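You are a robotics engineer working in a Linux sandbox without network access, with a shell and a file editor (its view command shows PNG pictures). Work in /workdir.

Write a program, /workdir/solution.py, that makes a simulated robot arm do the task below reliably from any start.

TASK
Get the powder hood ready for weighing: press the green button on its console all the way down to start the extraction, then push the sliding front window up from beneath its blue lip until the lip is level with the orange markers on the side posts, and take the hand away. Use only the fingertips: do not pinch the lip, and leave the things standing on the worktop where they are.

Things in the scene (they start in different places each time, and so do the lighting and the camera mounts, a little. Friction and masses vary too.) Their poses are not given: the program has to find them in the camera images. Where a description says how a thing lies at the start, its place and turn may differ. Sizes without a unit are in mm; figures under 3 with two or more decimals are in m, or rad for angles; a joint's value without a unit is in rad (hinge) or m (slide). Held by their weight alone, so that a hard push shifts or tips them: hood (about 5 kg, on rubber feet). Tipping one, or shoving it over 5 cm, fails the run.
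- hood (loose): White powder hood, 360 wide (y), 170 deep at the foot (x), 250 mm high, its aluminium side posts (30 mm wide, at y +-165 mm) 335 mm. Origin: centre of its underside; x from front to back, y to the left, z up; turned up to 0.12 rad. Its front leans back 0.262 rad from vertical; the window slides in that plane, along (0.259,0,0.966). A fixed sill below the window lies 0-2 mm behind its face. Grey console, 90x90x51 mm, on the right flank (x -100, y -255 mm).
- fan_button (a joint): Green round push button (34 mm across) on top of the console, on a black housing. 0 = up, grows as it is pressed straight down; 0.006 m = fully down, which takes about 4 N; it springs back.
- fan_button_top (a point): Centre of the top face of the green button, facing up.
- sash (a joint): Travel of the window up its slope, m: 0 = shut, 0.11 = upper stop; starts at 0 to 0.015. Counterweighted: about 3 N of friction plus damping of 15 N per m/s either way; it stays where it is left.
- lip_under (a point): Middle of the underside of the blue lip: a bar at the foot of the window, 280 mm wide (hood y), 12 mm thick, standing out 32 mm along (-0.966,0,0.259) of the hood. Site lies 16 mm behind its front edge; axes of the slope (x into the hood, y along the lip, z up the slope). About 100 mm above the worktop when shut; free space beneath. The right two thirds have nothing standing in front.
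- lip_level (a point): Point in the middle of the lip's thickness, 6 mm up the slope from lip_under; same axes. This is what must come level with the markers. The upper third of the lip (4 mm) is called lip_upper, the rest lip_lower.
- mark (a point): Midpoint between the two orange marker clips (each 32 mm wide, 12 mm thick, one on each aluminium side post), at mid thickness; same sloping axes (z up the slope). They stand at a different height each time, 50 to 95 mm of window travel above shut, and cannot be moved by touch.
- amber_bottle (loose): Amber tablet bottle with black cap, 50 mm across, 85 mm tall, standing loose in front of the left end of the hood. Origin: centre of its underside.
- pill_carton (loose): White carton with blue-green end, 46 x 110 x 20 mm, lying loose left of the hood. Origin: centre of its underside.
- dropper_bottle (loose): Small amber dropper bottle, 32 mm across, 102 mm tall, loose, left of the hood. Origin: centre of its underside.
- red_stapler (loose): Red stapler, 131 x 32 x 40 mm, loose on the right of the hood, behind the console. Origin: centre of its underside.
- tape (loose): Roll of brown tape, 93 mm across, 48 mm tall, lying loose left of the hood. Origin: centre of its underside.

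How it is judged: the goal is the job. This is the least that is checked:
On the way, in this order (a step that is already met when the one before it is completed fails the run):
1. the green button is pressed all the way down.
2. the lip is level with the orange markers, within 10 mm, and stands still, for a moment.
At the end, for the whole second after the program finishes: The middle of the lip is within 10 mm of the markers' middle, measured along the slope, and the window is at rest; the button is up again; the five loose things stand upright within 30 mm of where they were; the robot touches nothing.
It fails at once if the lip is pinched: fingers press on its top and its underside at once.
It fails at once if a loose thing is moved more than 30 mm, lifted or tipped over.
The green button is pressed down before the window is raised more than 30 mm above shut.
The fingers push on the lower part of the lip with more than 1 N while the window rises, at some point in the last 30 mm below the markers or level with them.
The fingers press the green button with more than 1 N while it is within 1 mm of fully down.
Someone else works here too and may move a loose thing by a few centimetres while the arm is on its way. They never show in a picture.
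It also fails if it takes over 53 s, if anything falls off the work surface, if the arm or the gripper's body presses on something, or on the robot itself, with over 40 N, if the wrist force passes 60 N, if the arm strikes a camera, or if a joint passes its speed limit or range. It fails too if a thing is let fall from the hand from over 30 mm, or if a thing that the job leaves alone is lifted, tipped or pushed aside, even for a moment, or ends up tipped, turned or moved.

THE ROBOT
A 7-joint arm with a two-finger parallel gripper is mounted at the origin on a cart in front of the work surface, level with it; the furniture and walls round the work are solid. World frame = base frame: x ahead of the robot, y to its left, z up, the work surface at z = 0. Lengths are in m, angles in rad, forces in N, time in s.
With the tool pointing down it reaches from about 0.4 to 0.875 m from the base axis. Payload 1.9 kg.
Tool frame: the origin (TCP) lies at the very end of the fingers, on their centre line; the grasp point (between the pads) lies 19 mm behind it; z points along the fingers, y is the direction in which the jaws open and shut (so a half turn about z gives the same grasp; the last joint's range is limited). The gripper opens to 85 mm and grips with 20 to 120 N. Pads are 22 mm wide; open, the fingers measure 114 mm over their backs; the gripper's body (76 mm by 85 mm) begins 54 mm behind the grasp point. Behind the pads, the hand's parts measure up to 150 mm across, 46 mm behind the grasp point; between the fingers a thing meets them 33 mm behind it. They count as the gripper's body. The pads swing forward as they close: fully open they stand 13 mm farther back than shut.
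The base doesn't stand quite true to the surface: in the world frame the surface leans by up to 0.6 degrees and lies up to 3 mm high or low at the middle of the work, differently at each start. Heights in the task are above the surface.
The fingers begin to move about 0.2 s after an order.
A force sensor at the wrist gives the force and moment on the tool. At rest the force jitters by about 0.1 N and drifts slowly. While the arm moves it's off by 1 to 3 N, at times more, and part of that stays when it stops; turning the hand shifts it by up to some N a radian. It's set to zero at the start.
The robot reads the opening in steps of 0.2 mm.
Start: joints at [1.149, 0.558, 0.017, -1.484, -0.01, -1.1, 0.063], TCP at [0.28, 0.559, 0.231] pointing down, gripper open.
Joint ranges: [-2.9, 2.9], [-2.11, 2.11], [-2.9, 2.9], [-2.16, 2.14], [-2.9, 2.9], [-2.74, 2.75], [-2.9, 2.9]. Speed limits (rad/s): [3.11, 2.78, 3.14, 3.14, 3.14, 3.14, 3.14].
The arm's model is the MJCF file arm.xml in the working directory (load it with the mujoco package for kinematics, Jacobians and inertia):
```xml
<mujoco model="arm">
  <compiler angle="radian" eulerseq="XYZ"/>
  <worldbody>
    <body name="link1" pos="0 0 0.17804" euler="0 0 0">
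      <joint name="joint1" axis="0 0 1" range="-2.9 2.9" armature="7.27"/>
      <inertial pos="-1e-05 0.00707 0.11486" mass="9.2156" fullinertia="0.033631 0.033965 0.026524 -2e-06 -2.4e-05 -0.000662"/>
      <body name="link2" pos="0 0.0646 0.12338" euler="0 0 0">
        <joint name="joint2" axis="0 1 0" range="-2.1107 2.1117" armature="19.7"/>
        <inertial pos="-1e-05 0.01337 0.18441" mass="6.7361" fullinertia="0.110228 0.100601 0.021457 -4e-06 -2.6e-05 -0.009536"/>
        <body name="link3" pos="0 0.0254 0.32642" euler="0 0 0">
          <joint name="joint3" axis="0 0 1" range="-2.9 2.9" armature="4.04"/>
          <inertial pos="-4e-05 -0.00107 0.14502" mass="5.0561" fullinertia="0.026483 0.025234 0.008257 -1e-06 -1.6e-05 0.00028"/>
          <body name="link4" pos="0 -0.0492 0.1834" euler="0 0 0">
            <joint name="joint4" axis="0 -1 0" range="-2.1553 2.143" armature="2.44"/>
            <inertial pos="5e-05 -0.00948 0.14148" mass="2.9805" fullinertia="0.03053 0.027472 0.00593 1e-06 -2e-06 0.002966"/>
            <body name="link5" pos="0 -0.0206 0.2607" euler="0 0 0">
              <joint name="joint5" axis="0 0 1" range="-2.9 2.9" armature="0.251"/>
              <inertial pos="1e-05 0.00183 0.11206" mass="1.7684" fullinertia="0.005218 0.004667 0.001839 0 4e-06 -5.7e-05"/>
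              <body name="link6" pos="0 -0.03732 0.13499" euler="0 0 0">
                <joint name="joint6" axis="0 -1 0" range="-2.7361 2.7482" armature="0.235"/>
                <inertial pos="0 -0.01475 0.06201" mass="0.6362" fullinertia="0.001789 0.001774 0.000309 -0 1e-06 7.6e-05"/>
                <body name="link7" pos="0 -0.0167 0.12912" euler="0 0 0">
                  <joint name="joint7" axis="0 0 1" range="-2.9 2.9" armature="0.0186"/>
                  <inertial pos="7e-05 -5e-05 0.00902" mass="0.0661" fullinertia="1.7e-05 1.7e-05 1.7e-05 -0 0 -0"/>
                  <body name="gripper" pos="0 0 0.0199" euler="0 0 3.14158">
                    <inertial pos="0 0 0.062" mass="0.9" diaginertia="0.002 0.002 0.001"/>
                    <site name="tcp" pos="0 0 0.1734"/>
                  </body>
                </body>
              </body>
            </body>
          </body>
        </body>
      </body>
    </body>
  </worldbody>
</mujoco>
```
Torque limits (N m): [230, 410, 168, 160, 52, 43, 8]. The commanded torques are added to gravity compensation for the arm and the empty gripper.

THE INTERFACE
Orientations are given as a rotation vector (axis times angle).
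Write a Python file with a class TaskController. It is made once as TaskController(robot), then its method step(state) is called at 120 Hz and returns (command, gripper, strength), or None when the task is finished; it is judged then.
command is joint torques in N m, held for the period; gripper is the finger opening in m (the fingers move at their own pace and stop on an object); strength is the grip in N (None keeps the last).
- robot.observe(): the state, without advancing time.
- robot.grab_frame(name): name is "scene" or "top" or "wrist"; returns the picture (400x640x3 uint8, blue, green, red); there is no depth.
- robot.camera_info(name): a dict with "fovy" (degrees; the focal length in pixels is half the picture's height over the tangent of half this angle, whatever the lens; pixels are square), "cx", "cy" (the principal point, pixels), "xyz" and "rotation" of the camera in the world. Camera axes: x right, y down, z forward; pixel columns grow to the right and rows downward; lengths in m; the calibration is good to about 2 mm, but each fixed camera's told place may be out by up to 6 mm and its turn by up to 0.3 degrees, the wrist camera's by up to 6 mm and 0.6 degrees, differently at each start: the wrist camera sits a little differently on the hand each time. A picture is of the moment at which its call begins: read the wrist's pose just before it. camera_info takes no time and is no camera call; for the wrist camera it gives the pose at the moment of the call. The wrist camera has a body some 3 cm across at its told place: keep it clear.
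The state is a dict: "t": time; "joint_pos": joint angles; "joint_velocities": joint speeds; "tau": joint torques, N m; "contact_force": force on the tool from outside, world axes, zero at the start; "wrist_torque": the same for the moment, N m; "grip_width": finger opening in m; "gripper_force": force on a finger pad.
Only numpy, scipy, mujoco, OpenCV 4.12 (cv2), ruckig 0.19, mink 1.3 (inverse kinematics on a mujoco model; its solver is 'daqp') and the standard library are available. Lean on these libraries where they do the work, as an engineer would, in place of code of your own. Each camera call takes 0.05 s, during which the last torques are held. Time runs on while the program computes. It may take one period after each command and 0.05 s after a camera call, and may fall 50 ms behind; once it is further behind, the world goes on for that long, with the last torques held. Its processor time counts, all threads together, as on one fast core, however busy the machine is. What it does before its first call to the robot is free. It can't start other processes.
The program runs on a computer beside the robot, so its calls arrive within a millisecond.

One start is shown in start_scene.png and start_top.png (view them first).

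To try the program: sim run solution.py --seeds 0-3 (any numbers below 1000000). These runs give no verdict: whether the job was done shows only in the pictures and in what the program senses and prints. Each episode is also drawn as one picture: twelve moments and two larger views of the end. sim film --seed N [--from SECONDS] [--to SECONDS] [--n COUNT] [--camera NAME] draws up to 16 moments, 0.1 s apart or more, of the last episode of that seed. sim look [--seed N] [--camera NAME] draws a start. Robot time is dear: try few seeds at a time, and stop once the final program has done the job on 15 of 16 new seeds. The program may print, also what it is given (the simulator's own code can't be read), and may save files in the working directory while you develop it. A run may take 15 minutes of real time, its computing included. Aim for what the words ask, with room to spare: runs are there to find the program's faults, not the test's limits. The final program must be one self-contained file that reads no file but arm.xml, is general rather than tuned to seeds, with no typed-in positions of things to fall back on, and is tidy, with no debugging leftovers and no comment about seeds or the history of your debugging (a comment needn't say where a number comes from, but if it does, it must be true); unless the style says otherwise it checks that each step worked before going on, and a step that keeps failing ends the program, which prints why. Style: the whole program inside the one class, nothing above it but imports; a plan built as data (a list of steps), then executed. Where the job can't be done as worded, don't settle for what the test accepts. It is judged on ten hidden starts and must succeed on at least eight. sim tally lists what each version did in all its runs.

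View /workdir/start_scene.png

View /workdir/start_top.png

```bash
cd /workdir; ls -la; cat arm.xml | head -5; sim --help; sim run --help; sim look --help; sim film --help; nproc
```

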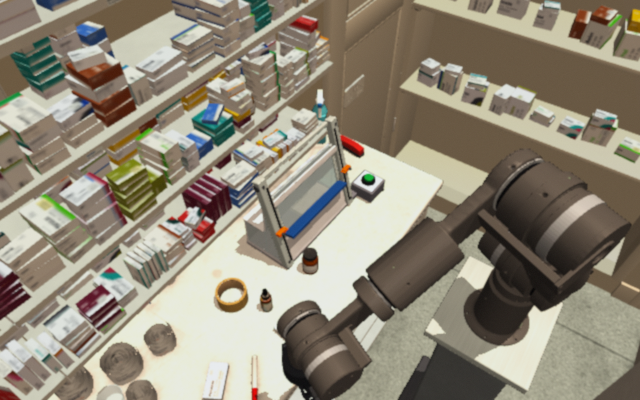

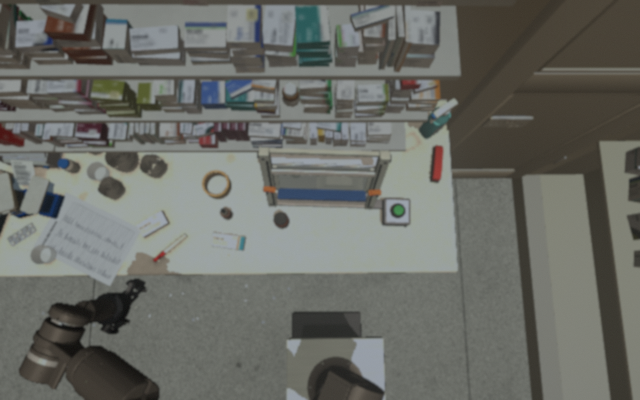

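```text
total 720
drwxr-xr-x  3 agent agent   4096 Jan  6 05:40 .
drwxr-xr-x 23 root  root    4096 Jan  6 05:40 ..
-rw-r--r--  1 agent agent   2421 Jan  1  1970 arm.xml
drwxr-xr-x  2 agent agent   4096 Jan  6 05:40 pics
-rw-r--r--  1 agent agent 421504 Jan  1  1970 start_scene.png
-rw-r--r--  1 agent agent 298590 Jan  1  1970 start_top.png
<mujoco model="arm">
  <compiler angle="radian" eulerseq="XYZ"/>
  <worldbody>
    <body name="link1" pos="0 0 0.17804" euler="0 0 0">
      <joint name="joint1" axis="0 0 1" range="-2.9 2.9" armature="7.27"/>
usage: sim [-h] {run,look,film,tally} ...

positional arguments:
  {run,look,film,tally}

options:
  -h, --help            show this help message and exit
usage: sim run [-h] [--seeds SEEDS] [--film] program

positional arguments:
  program

options:
  -h, --help     show this help message and exit
  --seeds SEEDS
  --film
usage: sim look [-h] [--seed SEED] [--camera CAMERA]

options:
  -h, --help       show this help message and exit
  --seed SEED
  --camera CAMERA
usage: sim film [-h] [--seed SEED] [--from START] [--to STOP] [--n N]
                [--camera CAMERA]

options:
  -h, --help       show this help message and exit
  --seed SEED
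  --from START
  --to STOP
  --n N
  --camera CAMERA
4
```

```bash
cd /workdir; for s in 0 1 2; do for c in scene top wrist; do sim look --seed $s --camera $c; done; done; ls pics; python -c "import mujoco,mink,ruckig,cv2;print(mujoco.__version__)"
```

```text
picture: /workdir/pics/look_1.png
picture: /workdir/pics/look_2.png
picture: /workdir/pics/look_3.png
picture: /workdir/pics/look_4.png
picture: /workdir/pics/look_5.png
picture: /workdir/pics/look_6.png
picture: /workdir/pics/look_7.png
picture: /workdir/pics/look_8.png
picture: /workdir/pics/look_9.png
look_1.png
look_2.png
look_3.png
look_4.png
look_5.png
look_6.png
look_7.png
look_8.png
look_9.png
3.10.0
```

```bash
cd /workdir; python -c "
import cv2,numpy as np
I=[cv2.imread(f'pics/look_{i}.png') for i in range(1,10)]
print([i.shape for i in I])
cv2.imwrite('m.png',np.vstack([np.hstack(I[3*k:3*k+3]) for k in range(3)]))"
```

View /workdir/m.png

```text
[(400, 640, 3), (400, 640, 3), (400, 640, 3), (400, 640, 3), (400, 640, 3), (400, 640, 3), (400, 640, 3), (400, 640, 3), (400, 640, 3)]
```

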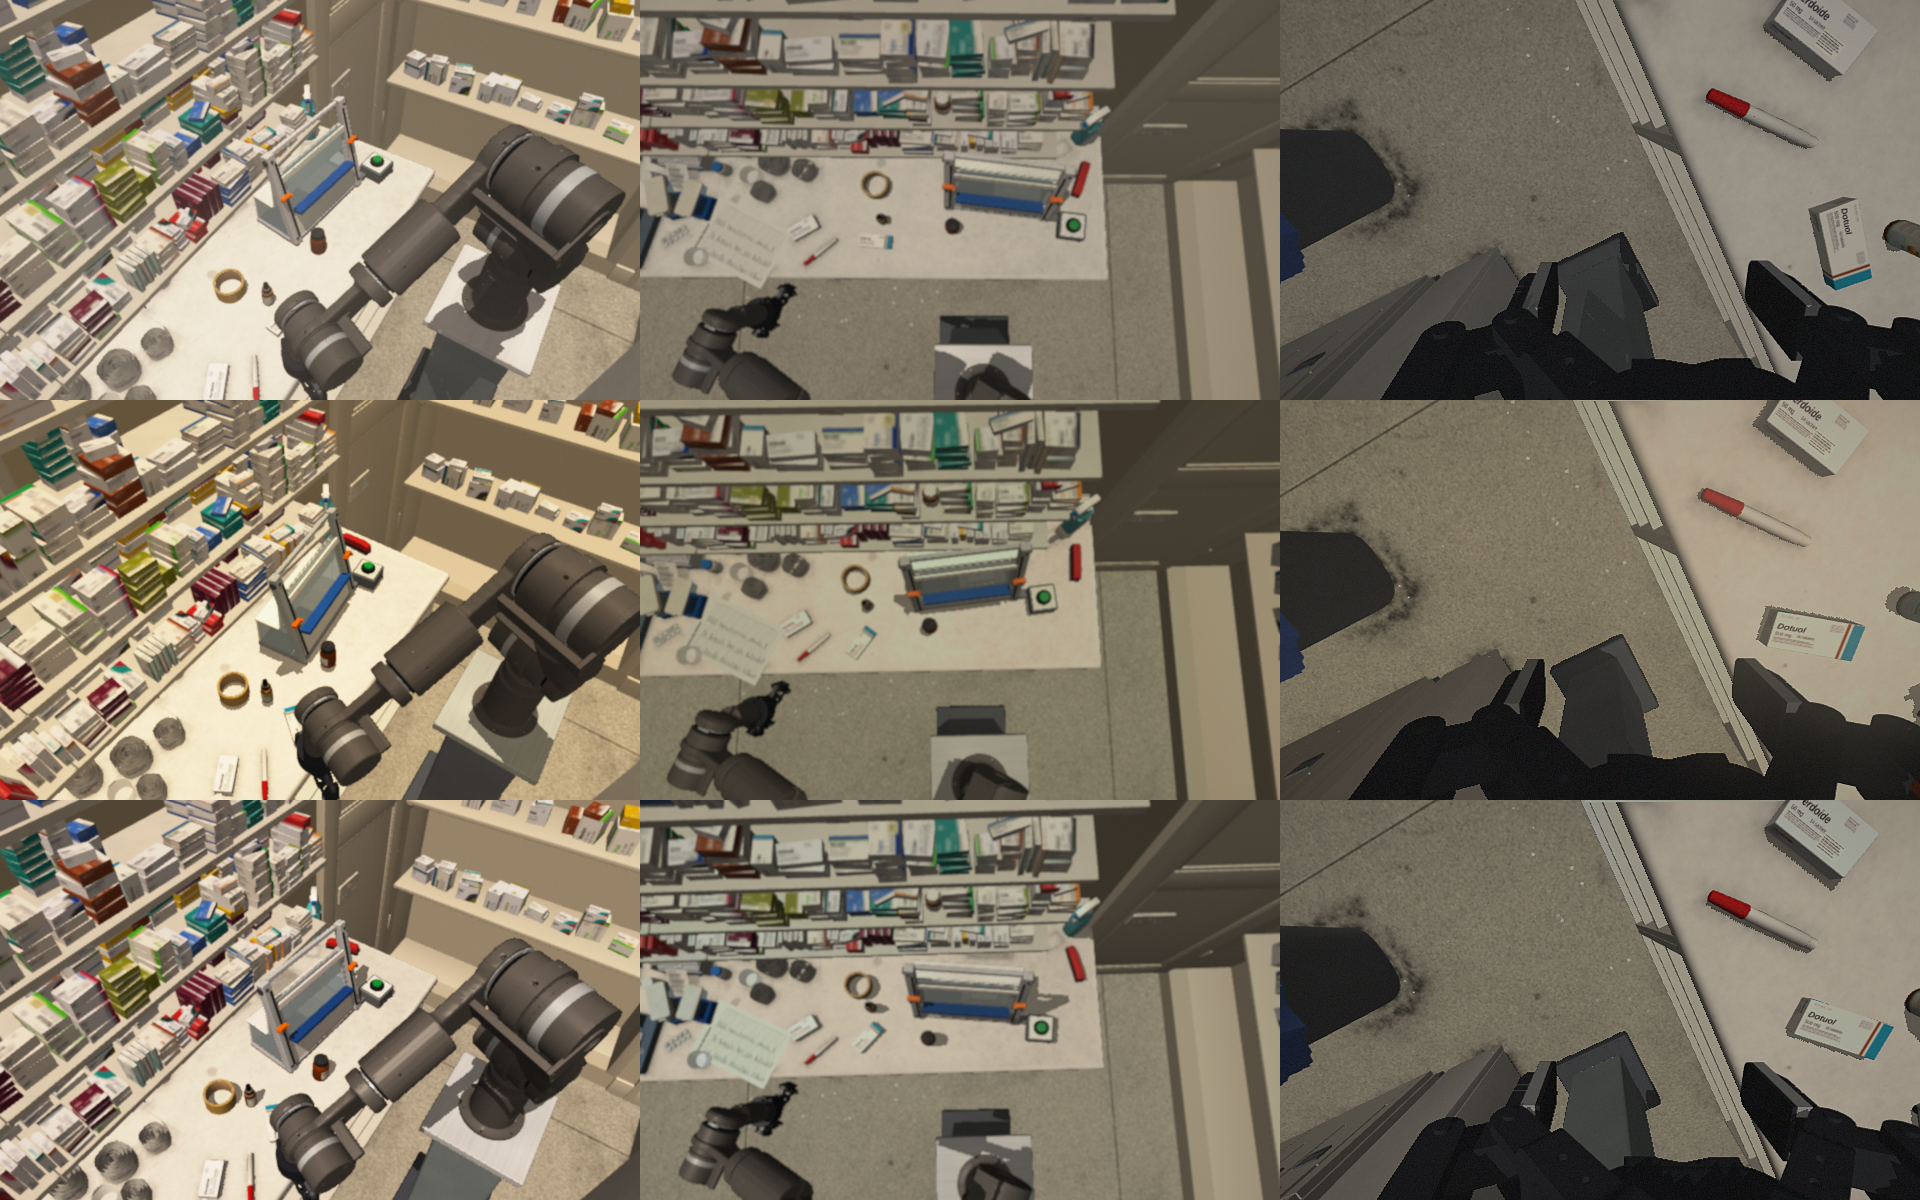

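```bash
cd /workdir; mkdir -p d; cat > probe.py <<'E'
import numpy as np, cv2, pickle, time, os
class TaskController:
    def __init__(s, robot):
        s.r=robot
    def step(s, st):
        print(st)
        out={'st':st}
        for n in ('scene','top','wrist'):
            out[n]=(s.r.camera_info(n), s.r.grab_frame(n)); print(n,out[n][0])
        pickle.dump(out,open(f'd/p{len(os.listdir("d"))}.pkl','wb'))
        return None
E
sim run probe.py --seeds 0-2; ls d pics; sim tally
```

```text
seed 0: ran (1.45 s)
  peaks (forces smoothed over 0.04 s; joint_speed as a share of its limit): {'wrist_N': 0.04, 'joint_speed': 0.0}
  printed:
    {'t': 0.0, 'joint_pos': array([ 1.14919525,  0.55887602,  0.01739871, -1.48482358, -0.01020842,
           -1.09960655,  0.0626059 ]), 'joint_velocities': array([-2.81625819e-03, -1.16740126e-03, -2.32127177e-03, -9.27169783e-05,
            1.32295423e-03,  4.31718155e-03,  4.26361043e-04]), 'tau': array([-1.46294518e-01, -5.07929436e+01, -2.47344002e+00,  1.49267051e+01,
           -7.27094912e-01, -1.04114948e-02,  6.65374054e-02]), 'contact_force': array([0., 0., 0.]), 'wrist_torque': array([-0.00258834, -0.00167424, -0.00389328]), 'gripper_force': 0.0, 'grip_width': 0.08547}
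    scene {'fovy': 45.299282891317084, 'cx': 317.0458762851003, 'cy': 206.0497990569175, 'xyz': array([0.03761806, 0.8507037 , 1.24614741]), 'rotation': array([-0.75170588,  2.66044555, -0.9771513 ])}
    top {'fovy': 51.08269579184313, 'cx': 319.1549372287558, 'cy': 203.91745852500105, 'xyz': array([0.37541962, 0.07527925, 1.43378482]), 'rotation': array([-2.1335747 ,  2.12862314, -0.17770238])}
    wrist {'fovy': 65.07753893327447, 'cx': 322.3341733398974, 'cy': 203.5795172031048, 'xyz': array([0.29300219, 0.62727017, 0.37269934]), 'rotation': array([ 2.79716887, -0.66248945, -0.09214059])}
seed 1: ran (1.45 s)
  peaks (forces smoothed over 0.04 s; joint_speed as a share of its limit): {'wrist_N': 0.05, 'joint_speed': 0.0}
  printed:
    {'t': 0.0, 'joint_pos': array([ 1.14920949,  0.55886898,  0.01739571, -1.48483037, -0.01020591,
           -1.099599  ,  0.0625984 ]), 'joint_velocities': array([-0.00240721, -0.00012852,  0.00301615,  0.00232847,  0.00167415,
            0.0021901 ,  0.0012278 ]), 'tau': array([-4.85293058e-01, -5.02973512e+01, -2.49217408e+00,  1.51005774e+01,
           -6.76167916e-01,  3.72570366e-02,  6.54216066e-02]), 'contact_force': array([0., 0., 0.]), 'wrist_torque': array([ 0.00384192, -0.00879015,  0.00260065]), 'gripper_force': 0.0, 'grip_width': 0.08547}
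    scene {'fovy': 45.299282891317084, 'cx': 317.0458762851003, 'cy': 206.0497990569175, 'xyz': array([0.06387137, 0.87669309, 1.24545217]), 'rotation': array([-0.82832612,  2.64006482, -0.98163648])}
    top {'fovy': 51.08269579184313, 'cx': 319.1549372287558, 'cy': 203.91745852500105, 'xyz': array([0.38676581, 0.07335039, 1.42808493]), 'rotation': array([-2.13274357,  2.17314864, -0.15439171])}
    wrist {'fovy': 65.07753893327447, 'cx': 322.3341733398974, 'cy': 203.5795172031048, 'xyz': array([0.29299232, 0.62727251, 0.37269703]), 'rotation': array([ 2.79717776, -0.66247376, -0.09214081])}
seed 2: ran (1.45 s)
  peaks (forces smoothed over 0.04 s; joint_speed as a share of its limit): {'wrist_N': 0.04, 'joint_speed': 0.0}
  printed:
    {'t': 0.0, 'joint_pos': array([ 1.14920138,  0.55888188,  0.01739561, -1.48482339, -0.01021208,
           -1.09959327,  0.06260091]), 'joint_velocities': array([ 0.00172537,  0.00098762,  0.00167223, -0.0021313 ,  0.00132902,
            0.0007611 ,  0.00036313]), 'tau': array([-6.28909874e-02, -5.08830301e+01, -2.53274845e+00,  1.49055157e+01,
           -7.04032387e-01, -1.00913143e-02, -1.15869502e-02]), 'contact_force': array([0., 0., 0.]), 'wrist_torque': array([ 0.00096758,  0.0050479 , -0.00274928]), 'gripper_force': 0.0, 'grip_width': 0.08547}
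    scene {'fovy': 45.299282891317084, 'cx': 317.0458762851003, 'cy': 206.0497990569175, 'xyz': array([0.03053655, 0.84865765, 1.25146881]), 'rotation': array([-0.81307882,  2.64330006, -0.97518818])}
    top {'fovy': 51.08269579184313, 'cx': 319.1549372287558, 'cy': 203.91745852500105, 'xyz': array([0.3586595 , 0.0549499 , 1.45434855]), 'rotation': array([-2.09611066,  2.16058998, -0.16542787])}
    wrist {'fovy': 65.07753893327447, 'cx': 322.3341733398974, 'cy': 203.5795172031048, 'xyz': array([0.29301037, 0.6272758 , 0.37268365]), 'rotation': array([ 2.79716651, -0.66249424, -0.09214082])}
3 run
d:
p0.pkl
p1.pkl
p2.pkl

pics:
look_1.png
look_2.png
look_3.png
look_4.png
look_5.png
look_6.png
look_7.png
look_8.png
look_9.png
version 1, probe.py: 3 runs, on seeds 0-2; peak wrist force 0 N, highest fall 0 mm, largest shift of a thing to be left alone 0 mm
The program as it stands hasn't run.
```

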